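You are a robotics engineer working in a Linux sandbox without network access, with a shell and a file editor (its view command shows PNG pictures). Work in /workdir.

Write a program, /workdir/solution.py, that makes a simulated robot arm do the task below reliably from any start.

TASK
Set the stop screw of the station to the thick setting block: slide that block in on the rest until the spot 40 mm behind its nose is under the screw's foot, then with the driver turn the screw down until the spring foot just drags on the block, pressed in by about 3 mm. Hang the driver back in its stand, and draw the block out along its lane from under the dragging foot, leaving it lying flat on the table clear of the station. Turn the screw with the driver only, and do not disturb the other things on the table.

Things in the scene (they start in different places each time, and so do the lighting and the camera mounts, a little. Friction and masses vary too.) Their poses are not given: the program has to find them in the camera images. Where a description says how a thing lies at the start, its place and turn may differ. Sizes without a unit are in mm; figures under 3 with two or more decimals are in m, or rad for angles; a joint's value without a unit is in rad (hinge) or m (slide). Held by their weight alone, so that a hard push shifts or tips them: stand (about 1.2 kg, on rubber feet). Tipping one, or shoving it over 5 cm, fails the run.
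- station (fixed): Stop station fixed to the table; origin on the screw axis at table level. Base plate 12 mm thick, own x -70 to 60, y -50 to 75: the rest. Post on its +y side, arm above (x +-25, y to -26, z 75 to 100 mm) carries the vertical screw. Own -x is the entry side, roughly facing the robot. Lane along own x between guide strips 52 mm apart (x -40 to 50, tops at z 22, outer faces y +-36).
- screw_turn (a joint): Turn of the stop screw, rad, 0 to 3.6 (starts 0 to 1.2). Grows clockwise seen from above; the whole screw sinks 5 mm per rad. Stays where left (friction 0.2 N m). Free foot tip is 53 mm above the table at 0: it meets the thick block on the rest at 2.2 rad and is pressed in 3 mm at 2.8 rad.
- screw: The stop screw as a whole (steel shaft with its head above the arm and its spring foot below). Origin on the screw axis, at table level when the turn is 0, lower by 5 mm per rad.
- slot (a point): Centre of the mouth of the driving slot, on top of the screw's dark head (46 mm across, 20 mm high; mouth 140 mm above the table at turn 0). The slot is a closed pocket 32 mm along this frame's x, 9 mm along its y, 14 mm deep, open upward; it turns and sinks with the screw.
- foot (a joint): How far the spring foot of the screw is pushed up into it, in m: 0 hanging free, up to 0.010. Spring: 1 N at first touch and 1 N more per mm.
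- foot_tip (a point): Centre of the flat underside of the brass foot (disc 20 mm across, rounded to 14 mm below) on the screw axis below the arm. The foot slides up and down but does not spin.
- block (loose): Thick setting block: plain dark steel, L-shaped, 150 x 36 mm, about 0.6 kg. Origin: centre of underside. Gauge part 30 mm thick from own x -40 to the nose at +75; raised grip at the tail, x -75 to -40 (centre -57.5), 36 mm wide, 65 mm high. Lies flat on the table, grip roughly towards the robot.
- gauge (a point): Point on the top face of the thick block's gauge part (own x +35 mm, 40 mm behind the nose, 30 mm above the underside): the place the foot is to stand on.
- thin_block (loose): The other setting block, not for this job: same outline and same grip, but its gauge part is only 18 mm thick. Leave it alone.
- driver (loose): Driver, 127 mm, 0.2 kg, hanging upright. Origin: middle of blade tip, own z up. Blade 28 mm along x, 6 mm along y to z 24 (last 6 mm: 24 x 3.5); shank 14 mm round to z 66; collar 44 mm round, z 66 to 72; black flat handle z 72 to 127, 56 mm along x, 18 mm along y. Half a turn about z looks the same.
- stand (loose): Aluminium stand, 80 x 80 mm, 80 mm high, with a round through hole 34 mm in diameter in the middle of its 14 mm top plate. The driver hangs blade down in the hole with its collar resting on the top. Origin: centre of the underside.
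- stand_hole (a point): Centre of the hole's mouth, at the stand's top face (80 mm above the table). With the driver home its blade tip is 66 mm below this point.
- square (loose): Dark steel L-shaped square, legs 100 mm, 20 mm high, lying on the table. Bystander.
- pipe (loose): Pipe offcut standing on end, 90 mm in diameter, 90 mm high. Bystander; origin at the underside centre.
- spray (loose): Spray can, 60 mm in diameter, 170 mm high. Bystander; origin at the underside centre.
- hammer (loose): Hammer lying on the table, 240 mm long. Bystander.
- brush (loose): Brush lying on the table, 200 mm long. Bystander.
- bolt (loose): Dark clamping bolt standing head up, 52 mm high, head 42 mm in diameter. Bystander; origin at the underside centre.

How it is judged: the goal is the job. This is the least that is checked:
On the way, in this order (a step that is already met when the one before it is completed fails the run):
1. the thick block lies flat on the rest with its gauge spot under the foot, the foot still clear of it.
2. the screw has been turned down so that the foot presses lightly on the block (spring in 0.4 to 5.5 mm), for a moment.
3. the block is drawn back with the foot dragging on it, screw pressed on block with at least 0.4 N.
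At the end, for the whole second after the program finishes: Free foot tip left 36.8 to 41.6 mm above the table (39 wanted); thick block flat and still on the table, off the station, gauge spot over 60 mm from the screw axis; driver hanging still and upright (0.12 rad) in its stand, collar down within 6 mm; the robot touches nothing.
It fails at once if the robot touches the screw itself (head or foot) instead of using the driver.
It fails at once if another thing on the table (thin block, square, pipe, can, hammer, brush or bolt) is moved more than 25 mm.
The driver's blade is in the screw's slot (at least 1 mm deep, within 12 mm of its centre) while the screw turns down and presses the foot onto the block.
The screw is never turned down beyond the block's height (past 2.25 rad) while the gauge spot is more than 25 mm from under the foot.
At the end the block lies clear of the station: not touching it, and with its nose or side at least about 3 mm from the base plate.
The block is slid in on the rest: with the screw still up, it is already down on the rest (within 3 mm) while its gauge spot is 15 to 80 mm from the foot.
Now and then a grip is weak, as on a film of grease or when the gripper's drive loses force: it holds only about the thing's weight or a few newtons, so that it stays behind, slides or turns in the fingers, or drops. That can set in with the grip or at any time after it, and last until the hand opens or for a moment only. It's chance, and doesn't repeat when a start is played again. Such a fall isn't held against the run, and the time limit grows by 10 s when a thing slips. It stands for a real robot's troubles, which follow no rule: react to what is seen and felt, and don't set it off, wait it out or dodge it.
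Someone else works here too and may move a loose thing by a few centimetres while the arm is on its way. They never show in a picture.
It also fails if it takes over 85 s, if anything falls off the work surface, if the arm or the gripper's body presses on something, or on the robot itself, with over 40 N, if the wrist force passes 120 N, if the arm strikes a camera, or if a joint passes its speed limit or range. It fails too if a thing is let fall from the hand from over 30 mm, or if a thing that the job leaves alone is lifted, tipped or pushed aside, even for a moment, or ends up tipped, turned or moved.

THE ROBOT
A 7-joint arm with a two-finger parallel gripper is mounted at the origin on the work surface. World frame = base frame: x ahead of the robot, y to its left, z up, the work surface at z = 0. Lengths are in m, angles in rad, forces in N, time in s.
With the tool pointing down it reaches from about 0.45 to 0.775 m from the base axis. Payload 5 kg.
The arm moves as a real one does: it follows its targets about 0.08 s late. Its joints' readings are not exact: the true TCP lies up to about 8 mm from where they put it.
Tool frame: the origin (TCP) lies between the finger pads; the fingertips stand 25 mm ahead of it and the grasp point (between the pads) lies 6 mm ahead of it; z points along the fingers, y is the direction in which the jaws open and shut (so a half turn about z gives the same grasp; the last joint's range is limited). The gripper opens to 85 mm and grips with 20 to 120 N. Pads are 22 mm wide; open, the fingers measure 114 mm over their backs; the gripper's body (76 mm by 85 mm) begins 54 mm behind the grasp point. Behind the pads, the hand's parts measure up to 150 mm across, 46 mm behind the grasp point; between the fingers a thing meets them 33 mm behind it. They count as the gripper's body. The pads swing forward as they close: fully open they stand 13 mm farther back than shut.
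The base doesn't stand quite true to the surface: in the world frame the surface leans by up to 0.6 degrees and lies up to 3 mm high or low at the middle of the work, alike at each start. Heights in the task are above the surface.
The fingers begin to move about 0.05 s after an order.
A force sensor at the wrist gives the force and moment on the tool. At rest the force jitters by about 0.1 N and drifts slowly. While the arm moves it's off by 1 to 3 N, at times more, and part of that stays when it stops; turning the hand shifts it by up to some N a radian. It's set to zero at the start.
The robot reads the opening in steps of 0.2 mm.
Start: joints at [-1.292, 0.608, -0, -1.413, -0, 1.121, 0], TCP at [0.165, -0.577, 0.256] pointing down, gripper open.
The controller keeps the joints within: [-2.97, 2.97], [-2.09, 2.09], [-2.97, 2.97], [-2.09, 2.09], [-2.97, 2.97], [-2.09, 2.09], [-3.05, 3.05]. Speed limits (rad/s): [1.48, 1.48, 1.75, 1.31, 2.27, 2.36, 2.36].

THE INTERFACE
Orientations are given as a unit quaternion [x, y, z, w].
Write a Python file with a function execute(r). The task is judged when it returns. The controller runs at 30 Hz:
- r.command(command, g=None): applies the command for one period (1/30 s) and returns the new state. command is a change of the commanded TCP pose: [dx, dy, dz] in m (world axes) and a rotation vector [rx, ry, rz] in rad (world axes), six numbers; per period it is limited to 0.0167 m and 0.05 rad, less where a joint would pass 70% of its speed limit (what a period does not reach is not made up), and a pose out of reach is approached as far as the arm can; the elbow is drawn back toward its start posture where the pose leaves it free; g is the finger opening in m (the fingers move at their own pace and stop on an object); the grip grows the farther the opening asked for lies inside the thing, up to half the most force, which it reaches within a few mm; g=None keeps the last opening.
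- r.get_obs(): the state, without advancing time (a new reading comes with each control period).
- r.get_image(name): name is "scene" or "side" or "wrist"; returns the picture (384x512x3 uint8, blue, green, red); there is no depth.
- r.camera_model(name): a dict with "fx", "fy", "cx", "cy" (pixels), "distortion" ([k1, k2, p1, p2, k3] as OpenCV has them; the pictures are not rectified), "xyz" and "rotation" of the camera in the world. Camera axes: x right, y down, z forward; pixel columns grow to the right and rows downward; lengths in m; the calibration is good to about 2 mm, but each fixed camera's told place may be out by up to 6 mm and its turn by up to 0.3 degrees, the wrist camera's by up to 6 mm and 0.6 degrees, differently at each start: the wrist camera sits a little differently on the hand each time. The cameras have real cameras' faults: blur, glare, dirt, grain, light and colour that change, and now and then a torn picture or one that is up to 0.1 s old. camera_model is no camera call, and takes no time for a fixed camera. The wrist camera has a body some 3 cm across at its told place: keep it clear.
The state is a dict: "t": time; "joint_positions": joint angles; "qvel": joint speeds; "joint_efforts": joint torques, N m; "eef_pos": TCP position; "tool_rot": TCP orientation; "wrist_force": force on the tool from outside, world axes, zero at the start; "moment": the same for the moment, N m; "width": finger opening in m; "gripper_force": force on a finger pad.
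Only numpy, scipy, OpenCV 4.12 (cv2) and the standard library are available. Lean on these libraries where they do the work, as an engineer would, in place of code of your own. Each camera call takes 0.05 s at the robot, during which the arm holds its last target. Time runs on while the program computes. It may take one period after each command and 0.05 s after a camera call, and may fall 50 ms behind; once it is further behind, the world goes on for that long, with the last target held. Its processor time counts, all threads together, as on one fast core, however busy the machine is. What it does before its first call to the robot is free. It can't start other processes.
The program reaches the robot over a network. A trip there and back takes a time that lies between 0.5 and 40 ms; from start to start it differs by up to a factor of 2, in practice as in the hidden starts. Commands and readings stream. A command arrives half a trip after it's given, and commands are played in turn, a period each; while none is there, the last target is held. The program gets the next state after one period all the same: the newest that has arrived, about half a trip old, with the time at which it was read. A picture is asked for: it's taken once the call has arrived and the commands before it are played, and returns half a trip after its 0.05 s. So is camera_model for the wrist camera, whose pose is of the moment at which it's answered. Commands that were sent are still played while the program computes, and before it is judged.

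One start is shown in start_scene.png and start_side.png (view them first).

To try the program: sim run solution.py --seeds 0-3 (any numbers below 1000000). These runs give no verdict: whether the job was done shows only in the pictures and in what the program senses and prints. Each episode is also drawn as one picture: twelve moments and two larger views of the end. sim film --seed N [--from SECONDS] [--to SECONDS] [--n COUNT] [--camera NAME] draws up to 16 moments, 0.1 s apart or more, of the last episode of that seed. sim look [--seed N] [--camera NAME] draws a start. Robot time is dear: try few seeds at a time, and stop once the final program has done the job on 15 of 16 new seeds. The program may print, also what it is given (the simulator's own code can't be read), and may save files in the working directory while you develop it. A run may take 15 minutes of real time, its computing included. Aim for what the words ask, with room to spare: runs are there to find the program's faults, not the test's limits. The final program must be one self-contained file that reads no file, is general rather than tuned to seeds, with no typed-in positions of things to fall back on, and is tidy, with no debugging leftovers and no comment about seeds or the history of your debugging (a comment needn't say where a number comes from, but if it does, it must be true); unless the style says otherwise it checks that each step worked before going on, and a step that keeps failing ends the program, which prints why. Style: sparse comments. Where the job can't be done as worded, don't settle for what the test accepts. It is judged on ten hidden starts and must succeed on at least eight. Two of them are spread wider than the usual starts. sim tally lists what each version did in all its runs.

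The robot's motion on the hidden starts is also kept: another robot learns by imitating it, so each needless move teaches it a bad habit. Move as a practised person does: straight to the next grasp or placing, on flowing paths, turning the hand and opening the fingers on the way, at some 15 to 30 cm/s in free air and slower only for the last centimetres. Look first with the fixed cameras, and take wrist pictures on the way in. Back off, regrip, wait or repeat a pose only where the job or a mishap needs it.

View /workdir/start_scene.png

View /workdir/start_side.png

```bash
cd /workdir; ls -la; sim --help; sim run --help; sim look --help; sim film --help; nproc; python3 -c "import numpy,scipy,cv2;print(numpy.__version__,scipy.__version__,cv2.__version__)"; pip list 2>/dev/null
```

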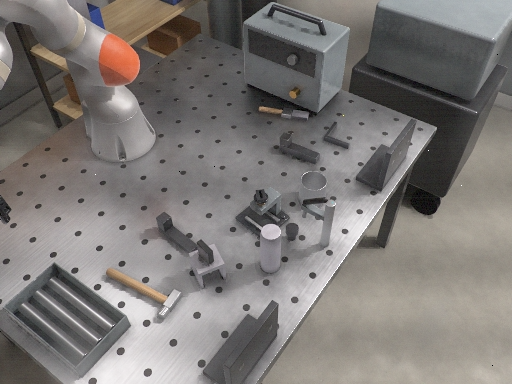

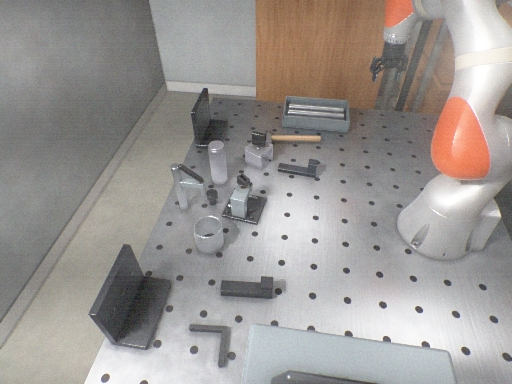

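```text
total 632
drwxr-xr-x  3 agent agent   4096 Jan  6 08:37 .
drwxr-xr-x 23 root  root    4096 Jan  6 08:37 ..
drwxr-xr-x  2 agent agent   4096 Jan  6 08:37 pics
-rw-r--r--  1 agent agent 313600 Jan  1  1970 start_scene.png
-rw-r--r--  1 agent agent 318149 Jan  1  1970 start_side.png
usage: sim [-h] {run,look,film,tally} ...

positional arguments:
  {run,look,film,tally}

options:
  -h, --help            show this help message and exit
usage: sim run [-h] [--seeds SEEDS] [--film] program

positional arguments:
  program

options:
  -h, --help     show this help message and exit
  --seeds SEEDS
  --film
usage: sim look [-h] [--seed SEED] [--camera CAMERA]

options:
  -h, --help       show this help message and exit
  --seed SEED
  --camera CAMERA
usage: sim film [-h] [--seed SEED] [--from START] [--to STOP] [--n N]
                [--camera CAMERA]

options:
  -h, --help       show this help message and exit
  --seed SEED
  --from START
  --to STOP
  --n N
  --camera CAMERA
4
2.3.5 1.16.1 4.12.0
```

```bash
cd /workdir; mkdir -p data dev; cat > dev/grab.py <<'E'
import numpy as np, cv2, pickle, time, os
def execute(r):
    o=r.get_obs(); print(o)
    d={'obs':o}
    for n in ('scene','side','wrist'):
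        d[n+'_m']=r.camera_model(n)
        d[n]=[r.get_image(n) for _ in range(3)]
        print(n,d[n+'_m'])
    print(r.get_obs()['t'], [a for a in dir(r) if not a.startswith('_')])
    k=len([f for f in os.listdir('/workdir/data') if f.startswith('s')])
    pickle.dump(d,open('/workdir/data/s%d_%d.pkl'%(k,int(d['scene_m']['xyz'][0]*1e5)),'wb'))
E
time sim run dev/grab.py --seeds 0-1; ls data pics; sim look --seed 2; ls pics; sim tally
```

```text
seed 0: ran (1.96 s)
  peaks (forces smoothed over 0.04 s; joint_speed as a share of its limit): {'wrist_N': 0.04, 'joint_speed': 0.0}
  printed:
    {'t': 0.0, 'joint_positions': array([-1.29201922e+00,  6.07789456e-01,  3.68357550e-05, -1.41319230e+00,
           -1.13561753e-07,  1.12054959e+00,  3.63976752e-05]), 'qvel': array([-0.00194151, -0.00075833, -0.00168364,  0.00022379,  0.0008562 ,
            0.00377399,  0.00026117]), 'joint_efforts': array([-3.56714635e-02, -5.80547031e+01, -5.51008353e-01,  2.38967062e+01,
           -6.63461968e-01,  1.10451971e-02,  3.36989712e-02]), 'eef_pos': array([ 0.16512931, -0.57683594,  0.25633019]), 'tool_rot': array([ 7.98490545e-01, -6.02007349e-01,  3.07758227e-05,  1.00936364e-05]), 'wrist_force': array([0., 0., 0.]), 'moment': array([-0.00279056, -0.00180504, -0.00419744]), 'gripper_force': 0.0, 'width': 0.085337}
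    scene {'fx': 493.3333333333333, 'fy': 493.3333333333333, 'cx': 255.5, 'cy': 191.5, 'distortion': array([0., 0., 0., 0., 0.]), 'xyz': array([ 1.23021904, -0.85113057,  1.27793299]), 'rotation': array([ 0.88466475,  0.2938449 , -0.11201764, -0.34420272])}
    side {'fx': 347.024, 'fy': 346.624, 'cx': 255.06, 'cy': 190.60399999999998, 'distortion': array([-0.05472,  0.0615 ,  0.0004 ,  0.00075, -0.02051]), 'xyz': array([0.48138808, 0.79191436, 0.91598969]), 'rotation': array([-0.08224598,  0.92176159, -0.37809561,  0.02519679])}
    wrist {'fx': 215.296, 'fy': 230.30400000000003, 'cx': 244.044, 'cy': 186.188, 'distortion': array([0., 0., 0., 0., 0.]), 'xyz': array([ 0.19089365, -0.64260425,  0.37367196]), 'rotation': array([-0.13811585,  0.98063773,  0.13739237, -0.01992453])}
    0.65 ['IKError', 'camera_model', 'command', 'get_image', 'get_obs']
seed 1: ran (1.87 s)
  peaks (forces smoothed over 0.04 s; joint_speed as a share of its limit): {'wrist_N': 0.04, 'joint_speed': 0.0}
  printed:
    {'t': 0.0, 'joint_positions': array([-1.29199591e+00,  6.07810819e-01,  4.32757214e-06, -1.41321550e+00,
            6.47129092e-06,  1.12061125e+00, -9.67669085e-06]), 'qvel': array([-1.65340575e-03, -2.66503619e-05,  2.07520632e-03,  1.92818897e-03,
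            1.10351322e-03,  2.27851230e-03,  8.25611453e-04]), 'joint_efforts': array([-3.07599039e-02, -5.80181565e+01, -5.33439037e-01,  2.39402109e+01,
           -6.30906660e-01,  2.50816779e-02,  3.31267487e-02]), 'eef_pos': array([ 0.16511895, -0.57680818,  0.25630902]), 'tool_rot': array([ 7.98502535e-01, -6.01991445e-01, -1.54368550e-05, -1.68339514e-05]), 'wrist_force': array([0., 0., 0.]), 'moment': array([ 0.00414208, -0.00947688,  0.00280383]), 'gripper_force': 0.0, 'width': 0.085337}
    scene {'fx': 493.3333333333333, 'fy': 493.3333333333333, 'cx': 255.5, 'cy': 191.5, 'distortion': array([0., 0., 0., 0., 0.]), 'xyz': array([ 1.23292316, -0.87222818,  1.23937734]), 'rotation': array([ 0.88121308,  0.2895392 , -0.11147946, -0.35665514])}
    side {'fx': 347.024, 'fy': 346.624, 'cx': 255.06, 'cy': 190.60399999999998, 'distortion': array([-0.05472,  0.0615 ,  0.0004 ,  0.00075, -0.02051]), 'xyz': array([0.48098839, 0.80612427, 0.93052628]), 'rotation': array([-0.06069418,  0.92470398, -0.3744402 ,  0.03214511])}
    wrist {'fx': 215.296, 'fy': 230.30400000000003, 'cx': 244.044, 'cy': 186.188, 'distortion': array([0., 0., 0., 0., 0.]), 'xyz': array([ 0.19089509, -0.64260409,  0.37367583]), 'rotation': array([-0.13811591,  0.98063772,  0.13739236, -0.01992454])}
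    0.5667 ['IKError', 'camera_model', 'command', 'get_image', 'get_obs']
2 run
data:
s0_123021.pkl
s1_123292.pkl

pics:
picture: /workdir/pics/look_1.png
look_1.png
version 1, dev/grab.py: 2 runs, on seeds 0-1; peak wrist force 0 N, highest fall 0 mm, largest shift of a thing to be left alone 0 mm
The program as it stands hasn't run.

real	0m5.303s
user	0m0.029s
sys	0m0.004s
```

```bash
cd /workdir; rm data/*; cat > dev/grab.py <<'E'
import numpy as np, cv2, pickle, time, os
def execute(r):
    o=r.get_obs()
    d={'obs':o}
    for n in ('scene','side','wrist'):
        d[n+'_m']=r.camera_model(n)
        d[n]=[r.get_image(n) for _ in range(4)]
    k=int(d['scene_m']['xyz'][0]*1e6)
    print(k)
    pickle.dump(d,open('/workdir/data/k%d.pkl'%k,'wb'))
E
sim run dev/grab.py --seeds 0-11 > /tmp/o.txt; python3 - <<'E'
import re,os,pickle,cv2,numpy as np
t=open('/tmp/o.txt').read()
for s,k in re.findall(r'seed (\d+):.*?printed:\s+(\d+)',t,re.S): os.rename(f'data/k{k}.pkl',f'data/s{s}.pkl')
for n in ('scene','side'):
  for j in range(2):
    ims=[pickle.load(open(f'data/s{s}.pkl','rb'))[n][0] for s in range(6*j,6*j+6)]
    cv2.imwrite(f'pics/{n}{j}.png',np.vstack([np.hstack(ims[:3]),np.hstack(ims[3:])]))
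E
ls data
```

View /workdir/pics/scene0.png

View /workdir/pics/side0.png

View /workdir/pics/side1.png

View /workdir/pics/scene1.png

```text
s0.pkl
s1.pkl
s10.pkl
s11.pkl
s2.pkl
s3.pkl
s4.pkl
s5.pkl
s6.pkl
s7.pkl
s8.pkl
s9.pkl
```

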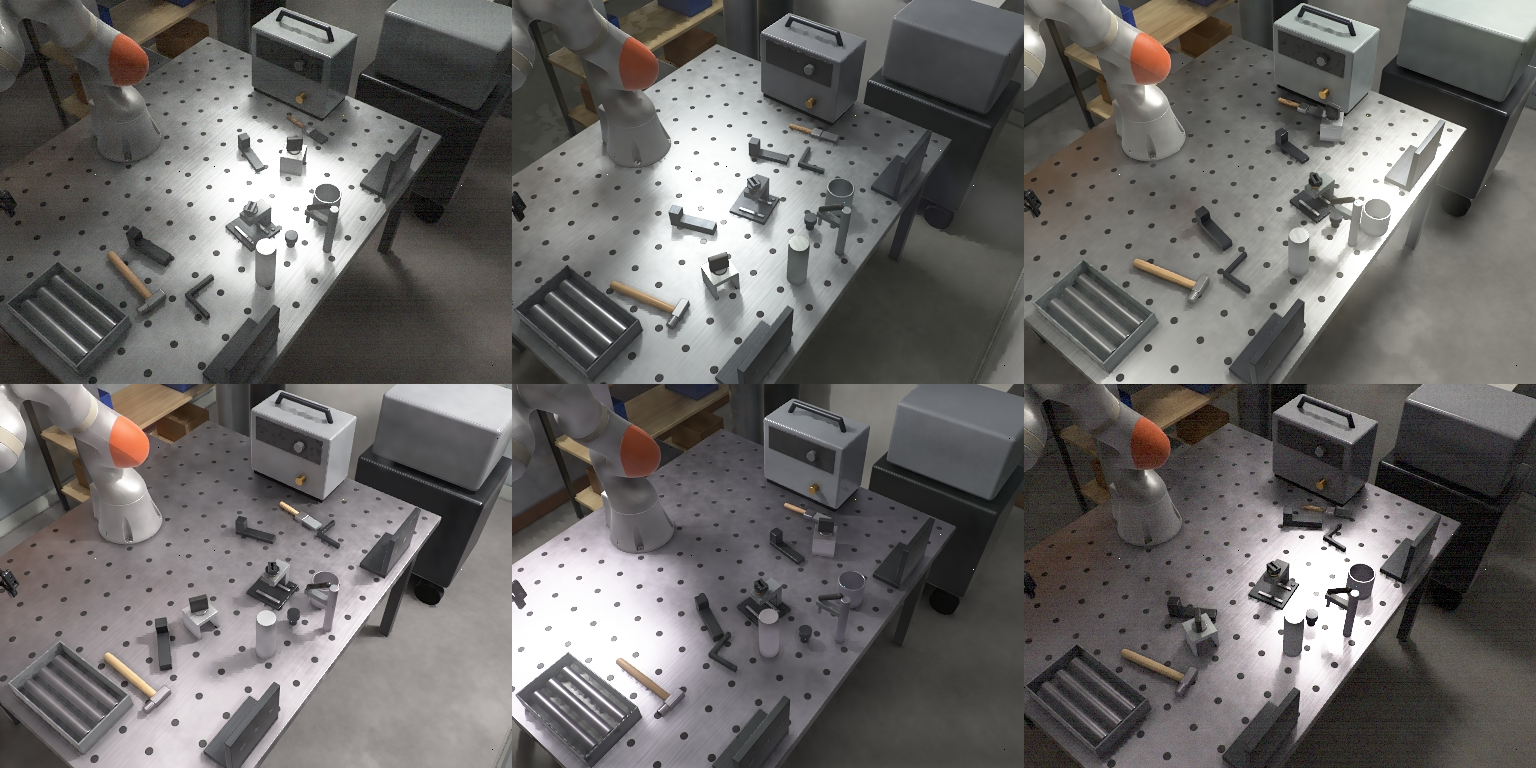

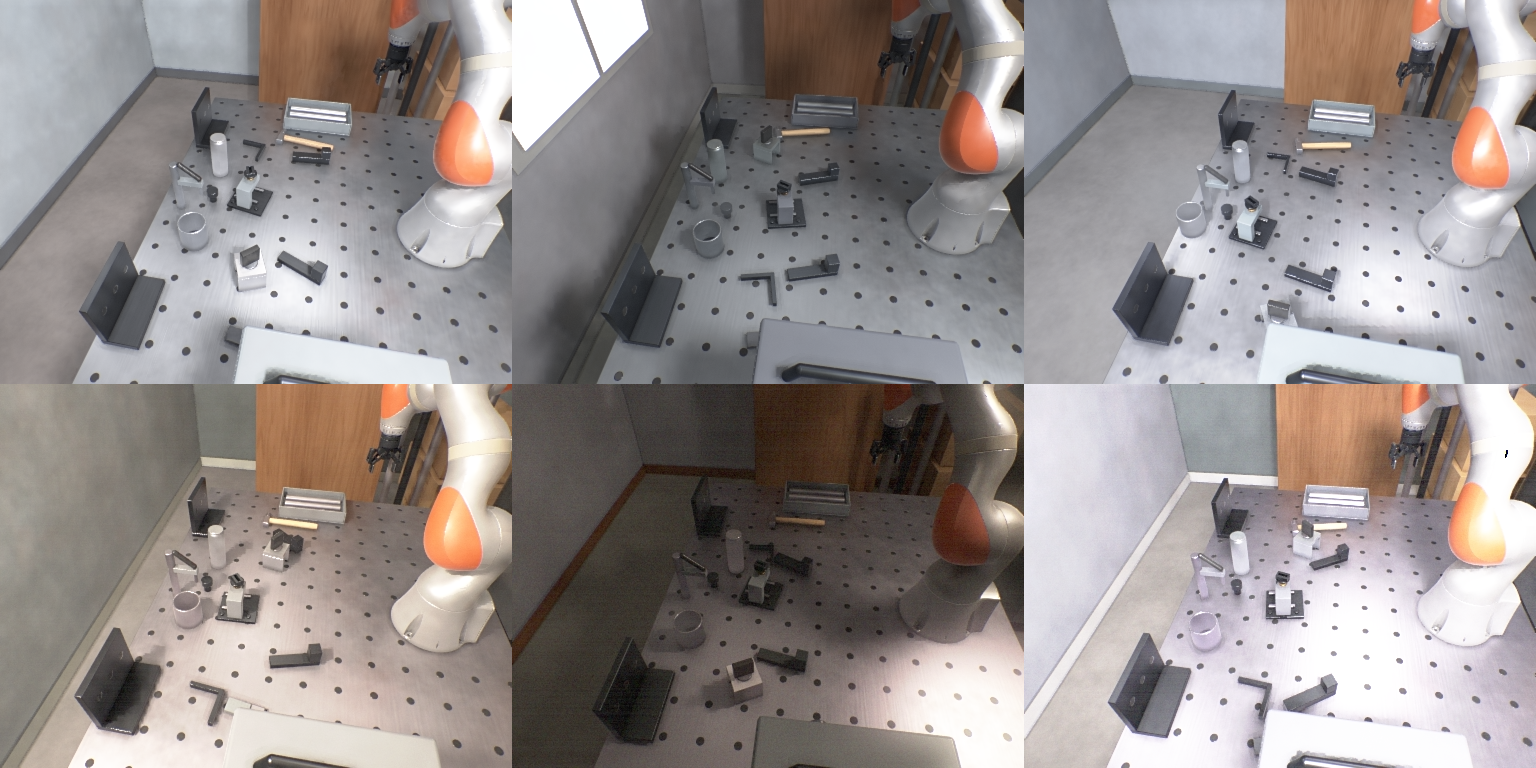

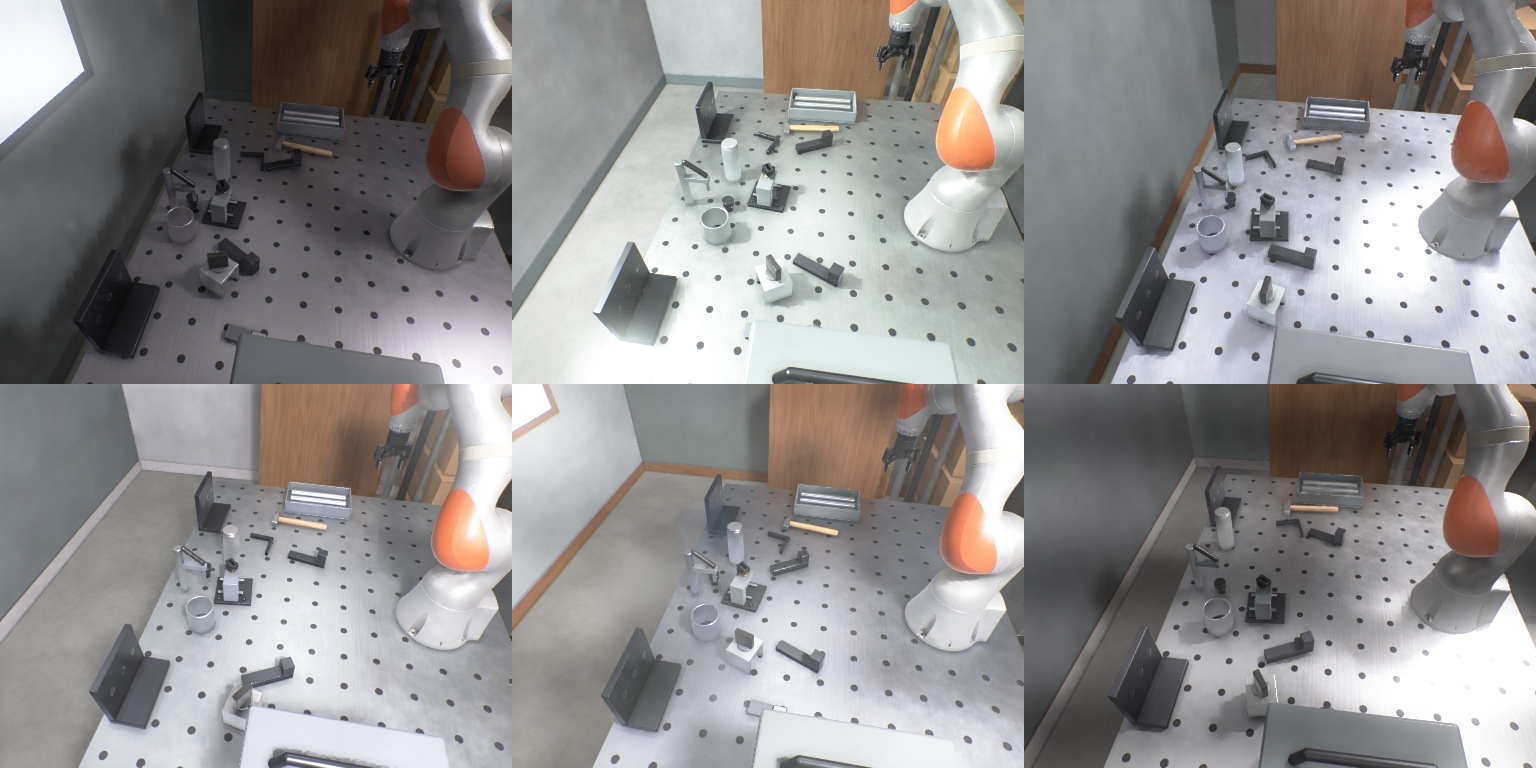

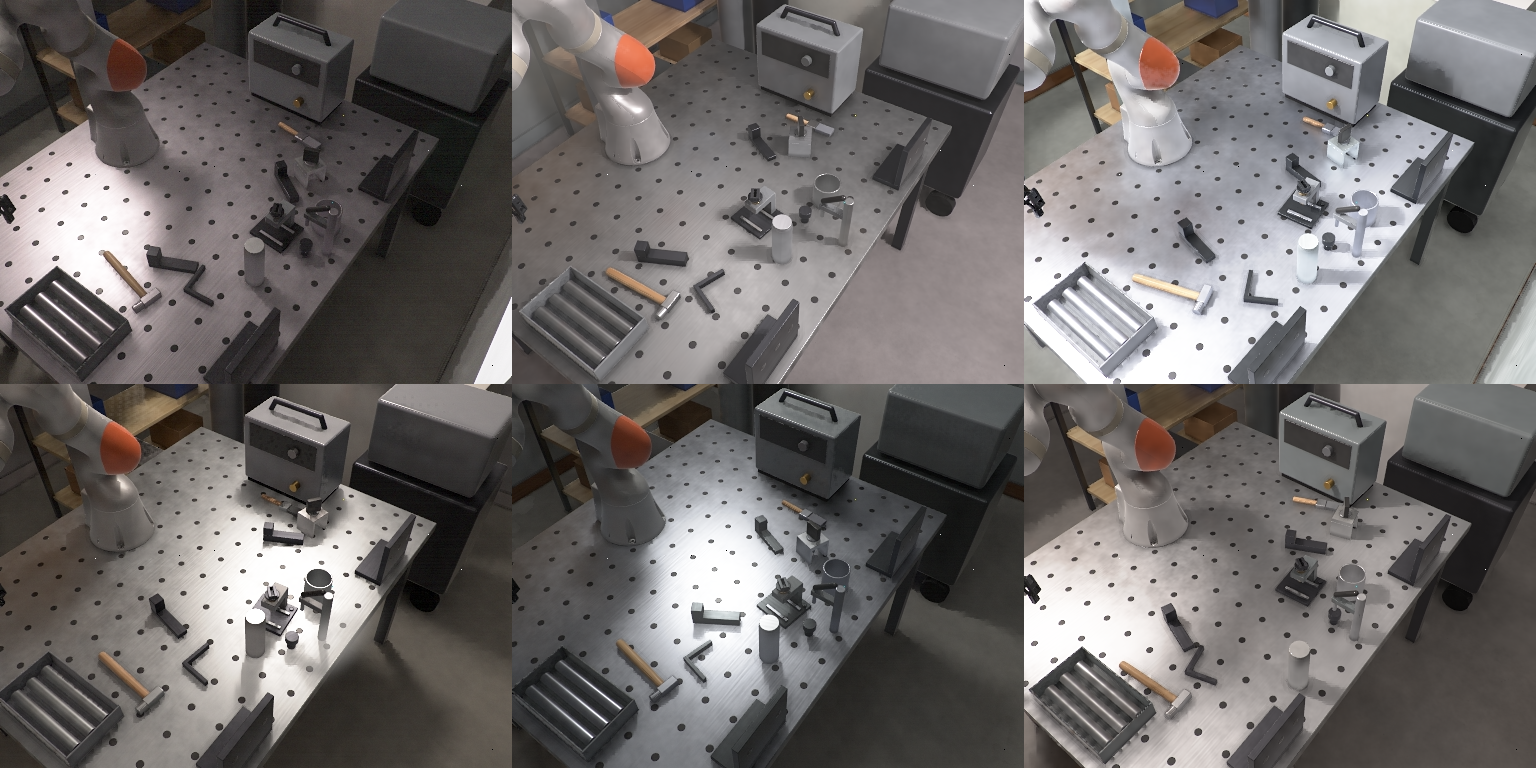

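```bash
cd /workdir; cat > dev/common.py <<'E'
import numpy as np, cv2, pickle
from scipy.spatial.transform import Rotation as Rot
def load(s): return pickle.load(open(f'/workdir/data/s{s}.pkl','rb'))
def proj(m,P):
    R=Rot.from_quat(m['rotation']).as_matrix()
    K=np.array([[m['fx'],0,m['cx']],[0,m['fy'],m['cy']],[0,0,1]])
    c=(np.asarray(P,float).reshape(-1,3)-m['xyz'])@R
    return cv2.projectPoints(c,np.zeros(3),np.zeros(3),K,np.array(m['distortion'],float))[0].reshape(-1,2)
def top(im,m,z=0,x=(0.25,0.95),y=(-0.6,0.6),res=0.0015):
    X,Y=np.meshgrid(np.arange(x[1],x[0],-res),np.arange(y[1],y[0],-res),indexing='ij')
    uv=proj(m,np.stack([X,Y,X*0+z],-1)).reshape(X.shape+(2,)).astype(np.float32)
    return cv2.remap(im,uv[...,0],uv[...,1],cv2.INTER_CUBIC)
E
cd dev; python3 - <<'E'
from common import *
rows=[]
for s in (0,1,3):
    d=load(s)
    rows.append(np.hstack([top(np.mean(d[n],0).astype(np.uint8),d[n+'_m']) for n in('scene','side')]))
cv2.imwrite('../pics/a.png',np.vstack(rows))
d=load(1)
a=cv2.resize(d['scene'][0][110:310,140:380],None,fx=4,fy=4,interpolation=cv2.INTER_CUBIC)
b=cv2.resize(d['side'][0][110:310,160:340],None,fx=4,fy=4,interpolation=cv2.INTER_CUBIC)
cv2.imwrite('../pics/b.png',np.hstack([a,b]))
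cv2.imwrite('../pics/c.png',np.hstack([load(s)['wrist'][0] for s in (0,1,4)]))
for s in range(12):
    d=load(s); m=d['wrist_m'];o=d['obs'];R=Rot.from_quat(o['tool_rot'])
    print(R.inv().apply(m['xyz']-o['eef_pos']),(R.inv()*Rot.from_quat(m['rotation'])).as_matrix().round(3).tolist() if s==0 else '', m['fx'])
E
```

View /workdir/pics/a.png

View /workdir/pics/b.png

View /workdir/pics/c.png

```text
[ 0.07032615 -0.00667444 -0.11733726] [[0.001, -0.961, -0.275], [1.0, 0.001, 0.001], [-0.001, -0.275, 0.961]] 215.296
[ 0.07034369 -0.00667388 -0.11736991]  215.296
[ 0.07033494 -0.00665381 -0.11736572]  215.296
[ 0.07033396 -0.00667136 -0.11735745]  215.296
[ 0.07033119 -0.00666197 -0.11735389]  215.296
[ 0.07033794 -0.00666649 -0.11735884]  215.296
[ 0.07034341 -0.00669408 -0.11734873]  215.296
[ 0.0703494  -0.00668628 -0.11738409]  215.296
[ 0.07033073 -0.00669978 -0.11735141]  215.296
[ 0.07032064 -0.00663996 -0.11731944]  215.296
[ 0.07032593 -0.0066705  -0.11736586]  215.296
[ 0.07035803 -0.0066751  -0.11738967]  215.296
```

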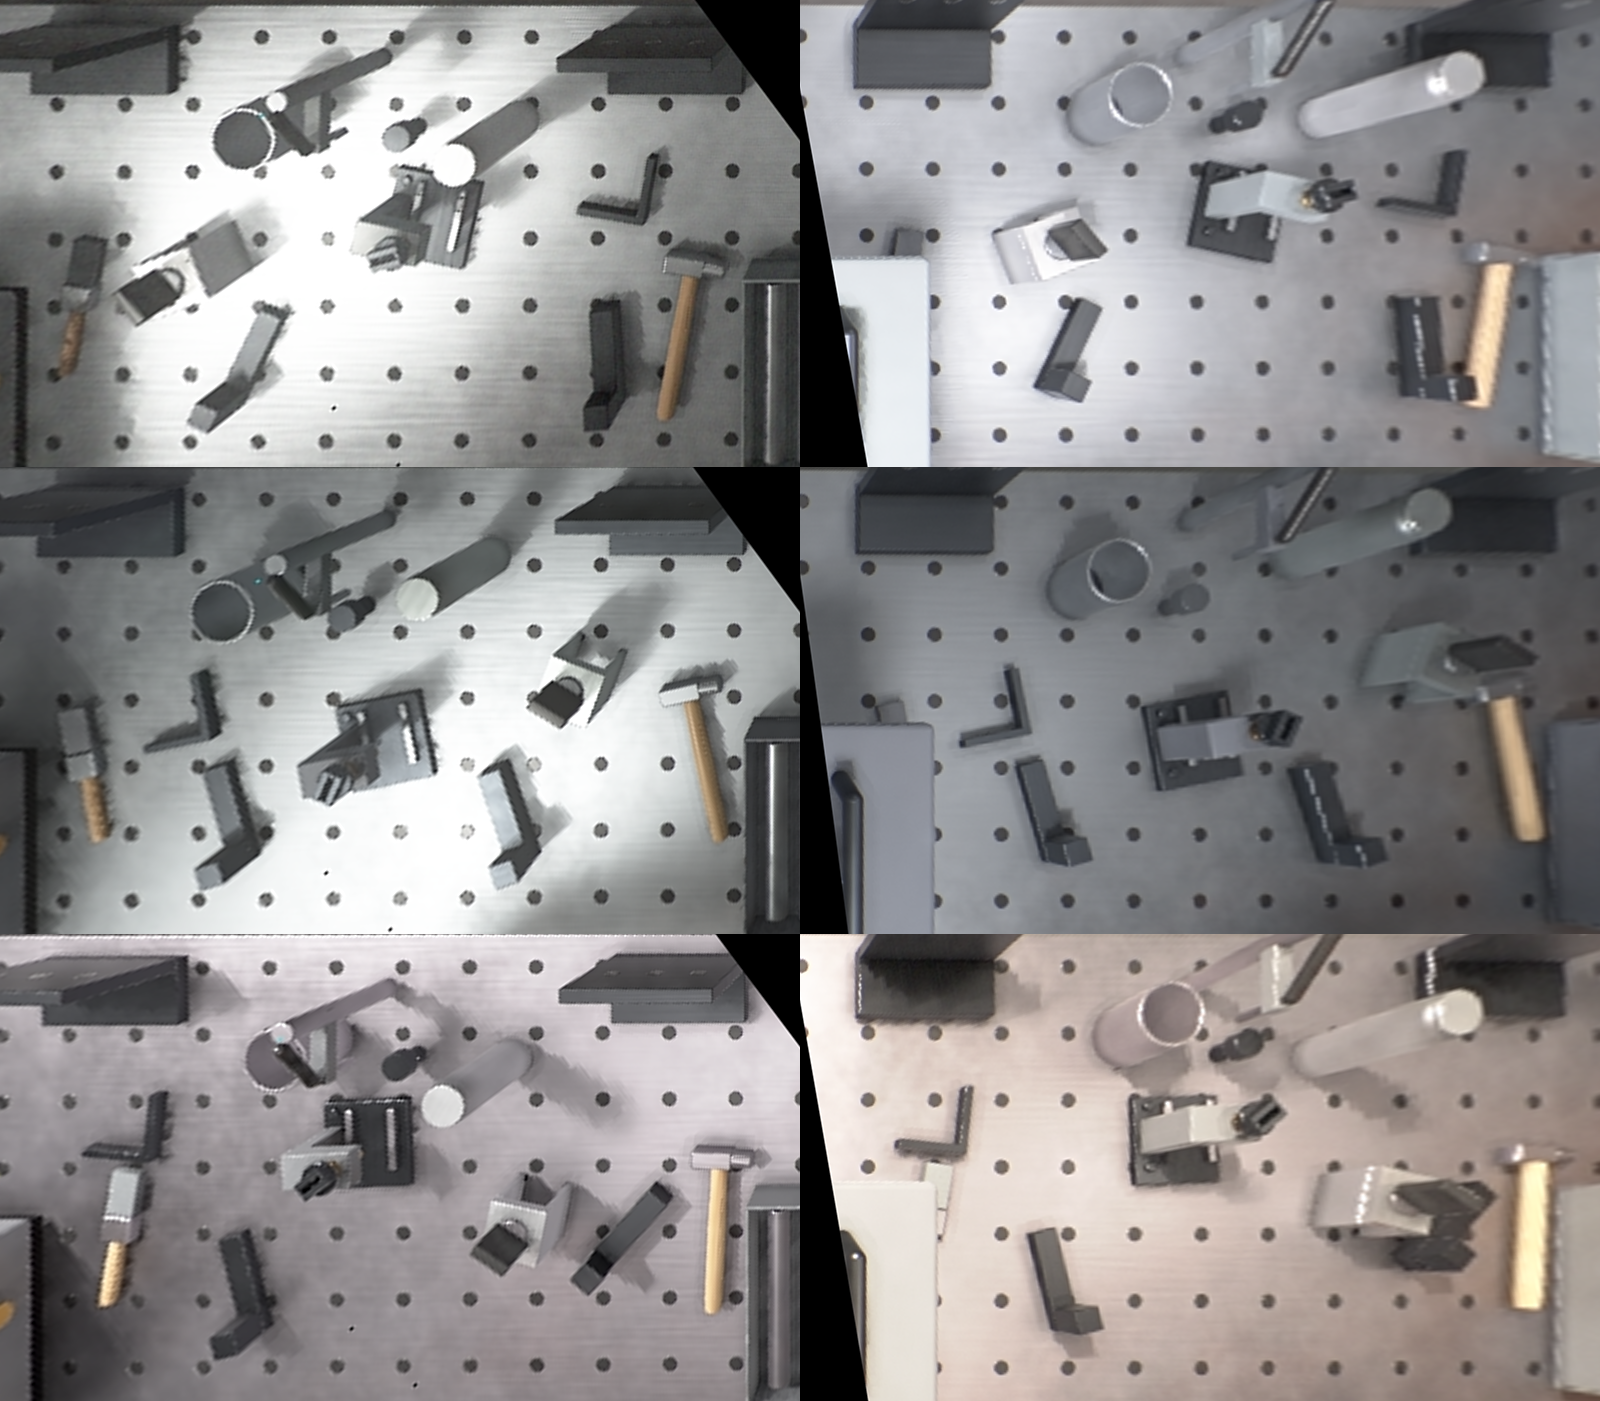

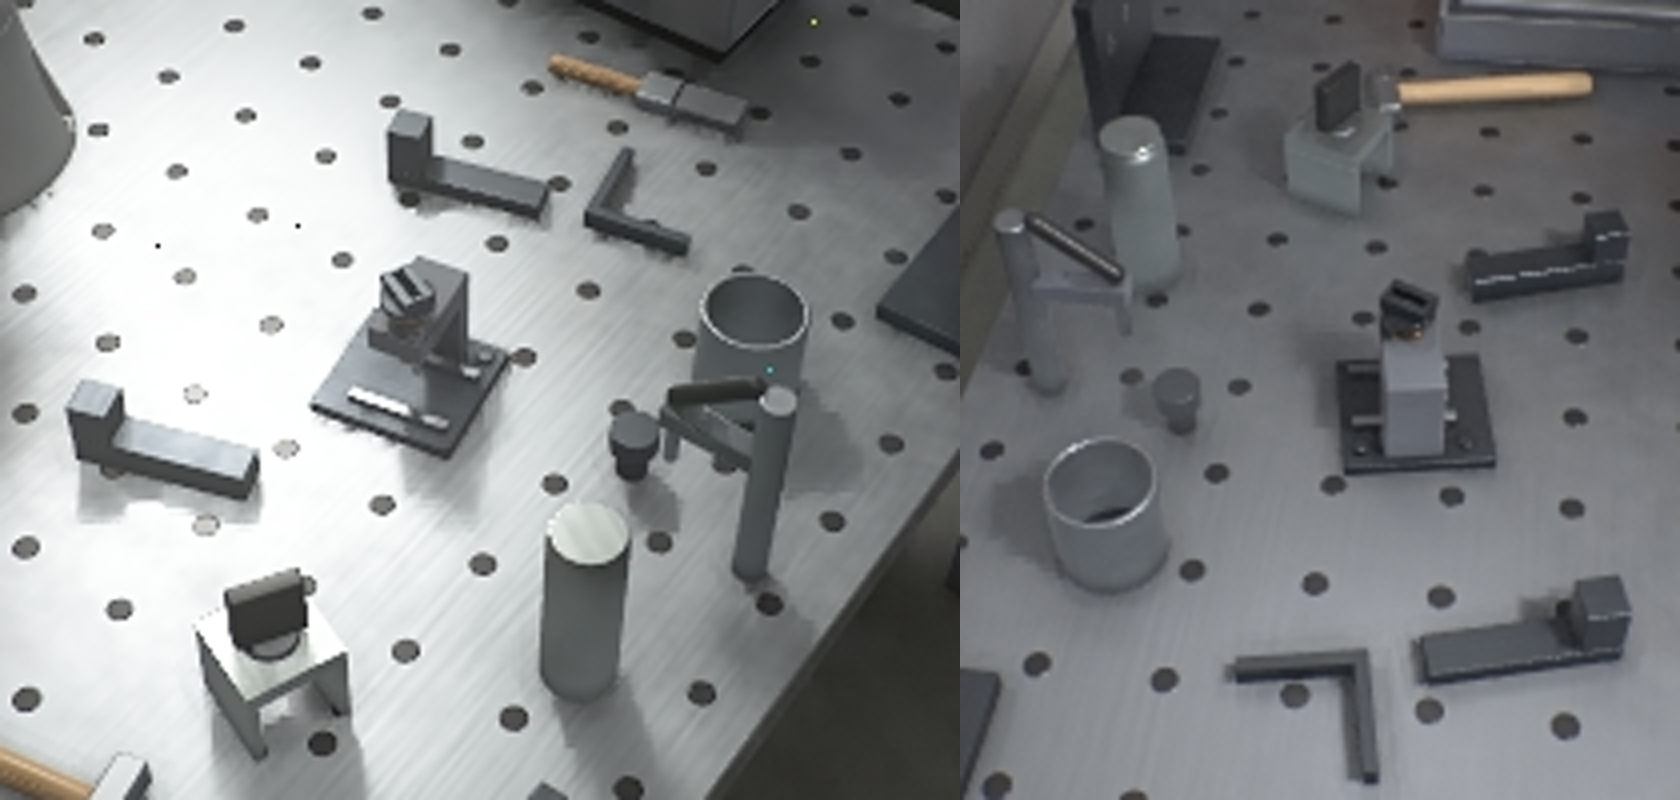

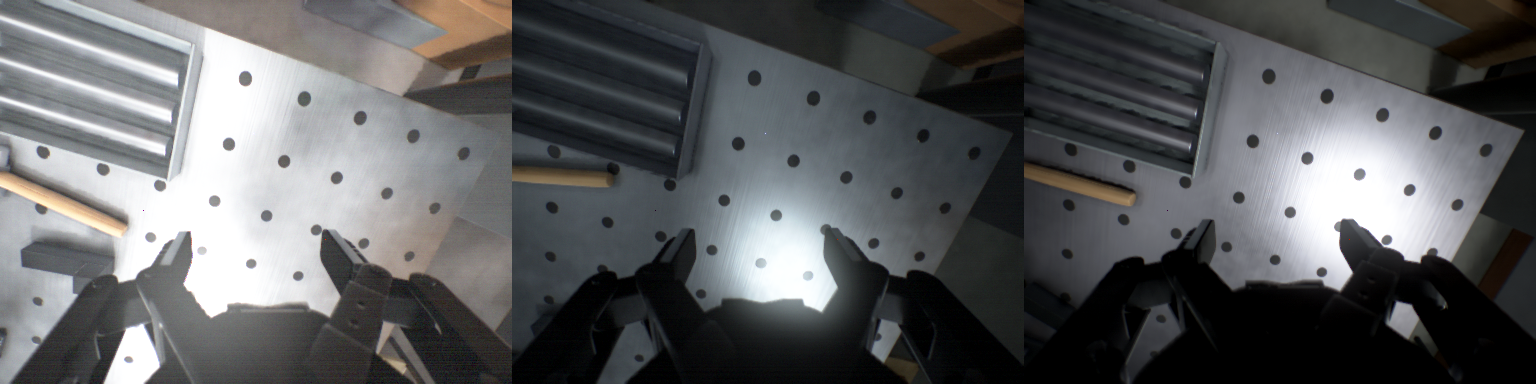

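```bash
cd /workdir; cat > dev/explore.py <<'E'
import numpy as np, cv2, pickle
from scipy.spatial.transform import Rotation as Rot
def execute(r):
    o=r.get_obs(); d={'obs':o,'shots':[],'log':[]}
    for n in ('scene','side','wrist'):
        d[n+'_m']=r.camera_model(n); d[n]=[r.get_image(n) for _ in range(2)]
    p=o['eef_pos'].copy(); R=Rot.from_quat(o['tool_rot'])
    def step(dp,dr,g=None):
        nonlocal p,R
        s=r.command(np.r_[dp,dr],g); p=p+dp; R=Rot.from_rotvec(dr)*R
        d['log'].append((p.copy(),R.as_quat(),s)); return s
    def shot(tag):
        a=r.get_obs(); im=r.get_image('wrist'); b=r.get_obs(); m=r.camera_model('wrist'); c=r.get_obs()
        d['shots'].append((tag,im,m,a,b,c))
    def go(P,yaw,g=None,mid=False):
        Rt=Rot.from_euler('z',yaw)*Rot.from_euler('x',np.pi)
        dp=np.array(P)-p; dr=(Rt*R.inv()).as_rotvec()
        n=int(30*max(np.linalg.norm(dp)/.16,np.linalg.norm(dr)/.9,.5))
        w=np.sin(np.pi*(np.arange(n)+.5)/n); w/=w.sum()
        for i,k in enumerate(w):
            step(dp*k,dr*k,g)
            if mid and i==n//2: shot('mid')
        for _ in range(8): s=step(np.zeros(3),np.zeros(3))
        print(np.round((s['eef_pos']-p)*1000,2),np.round(s['joint_positions'],2),np.round(s['wrist_force'],1),s['width'])
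        shot('rest')
    go([.42,-.3,.24],-.3,mid=True)
    go([.56,-.26,.23],0,mid=True)
    go([.56,-.26,.23],-1.5)
    go([.56,0,.24],0,mid=True)
    go([.5,0,.2],0,g=.06)
    go([.56,0,.22],1.3,g=.036)
    go([.56,0,.22],2.4,g=.018)
    go([.56,0,.22],.5,g=0.)
    go([.56,0,.22],-1.3,g=.085)
    go([.6,.28,.24],0,mid=True)
    go([.6,.28,.22],1.5)
    go([.43,.25,.2],0)
    k=int(d['scene_m']['xyz'][0]*1e6); print('KEY',k)
    pickle.dump(d,open('/workdir/data/e%d.pkl'%k,'wb'))
E
sim run dev/explore.py --seeds 1; sim run dev/explore.py --seeds 7 | tail -4;  ls data pics
```

```text
seed 1: ran (24.92 s)
  peaks (forces smoothed over 0.04 s; joint_speed as a share of its limit): {'wrist_N': 4.53, 'joint_speed': 0.56}
  printed:
    [-0.01 -0.01  0.  ] [-0.77  0.46  0.2  -1.71 -0.11  0.98 -0.23] [1.2 2.2 0.1] 0.085337
    [0.01 0.01 0.  ] [-0.56  0.68  0.19 -1.37 -0.13  1.1  -0.35] [0.9 3.3 0. ] 0.085337
    [-0.03 -0.02 -0.  ] [-0.35  0.68 -0.14 -1.37  0.1   1.1   1.  ] [-0.6 -0.4 -0.2] 0.085337
    [-0.01 -0.02  0.  ] [-0.14  0.55  0.2  -1.57 -0.12  1.04  0.09] [ 1.   3.3 -0.1] 0.085337
    [-0.01 -0.03  0.02] [-0.12  0.49  0.15 -1.79 -0.09  0.87  0.08] [1.  3.2 0.2] 0.059953
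    [ 0.   -0.03  0.02] [-0.21  0.58  0.3  -1.58 -0.19  1.   -1.16] [-1.8  5.  -0.1] 0.036072
    [-0.02  0.01 -0.01] [-0.26  0.59  0.37 -1.58 -0.24  1.01 -2.22] [-4.2  3.4  0.3] 0.018036
    [-0.01 -0.03 -0.01] [ 0.09  0.57 -0.12 -1.58  0.08  0.99 -0.56] [ 0.3  4.4 -0.2] 0.0
    [-0.03  0.01  0.  ] [ 0.23  0.59 -0.33 -1.58  0.21  1.    1.14] [-0.1  0.2 -0.1] 0.085003
    [-0.   -0.03 -0.  ] [ 0.4   0.77  0.07 -1.19 -0.05  1.19  0.47] [ 1.1  3.  -0.1] 0.085003
    [-0.   -0.01  0.02] [ 0.3   0.8   0.25 -1.21 -0.19  1.16 -0.95] [-2.6  4.9  0.4] 0.085003
    [-0.   -0.01  0.  ] [ 0.61  0.48 -0.11 -1.8   0.07  0.87  0.47] [1.  3.3 0.3] 0.085003
    KEY 1232923
seed 1 drawn, picture: /workdir/pics/film_15_1.png
1 run
    [0.   0.01 0.03] [ 0.61  0.48 -0.11 -1.8   0.07  0.87  0.47] [-1.1  0.6 -0.1] 0.085003
    KEY 1224377
seed 7 drawn, picture: /workdir/pics/film_16_7.png
1 run
data:
e1224377.pkl
e1232923.pkl
s0.pkl
s1.pkl
s10.pkl
s11.pkl
s2.pkl
s3.pkl
s4.pkl
s5.pkl
s6.pkl
s7.pkl
s8.pkl
s9.pkl

pics:
a.png
b.png
c.png
film_15_1.png
film_16_7.png
look_1.png
scene0.png
scene1.png
side0.png
side1.png
```

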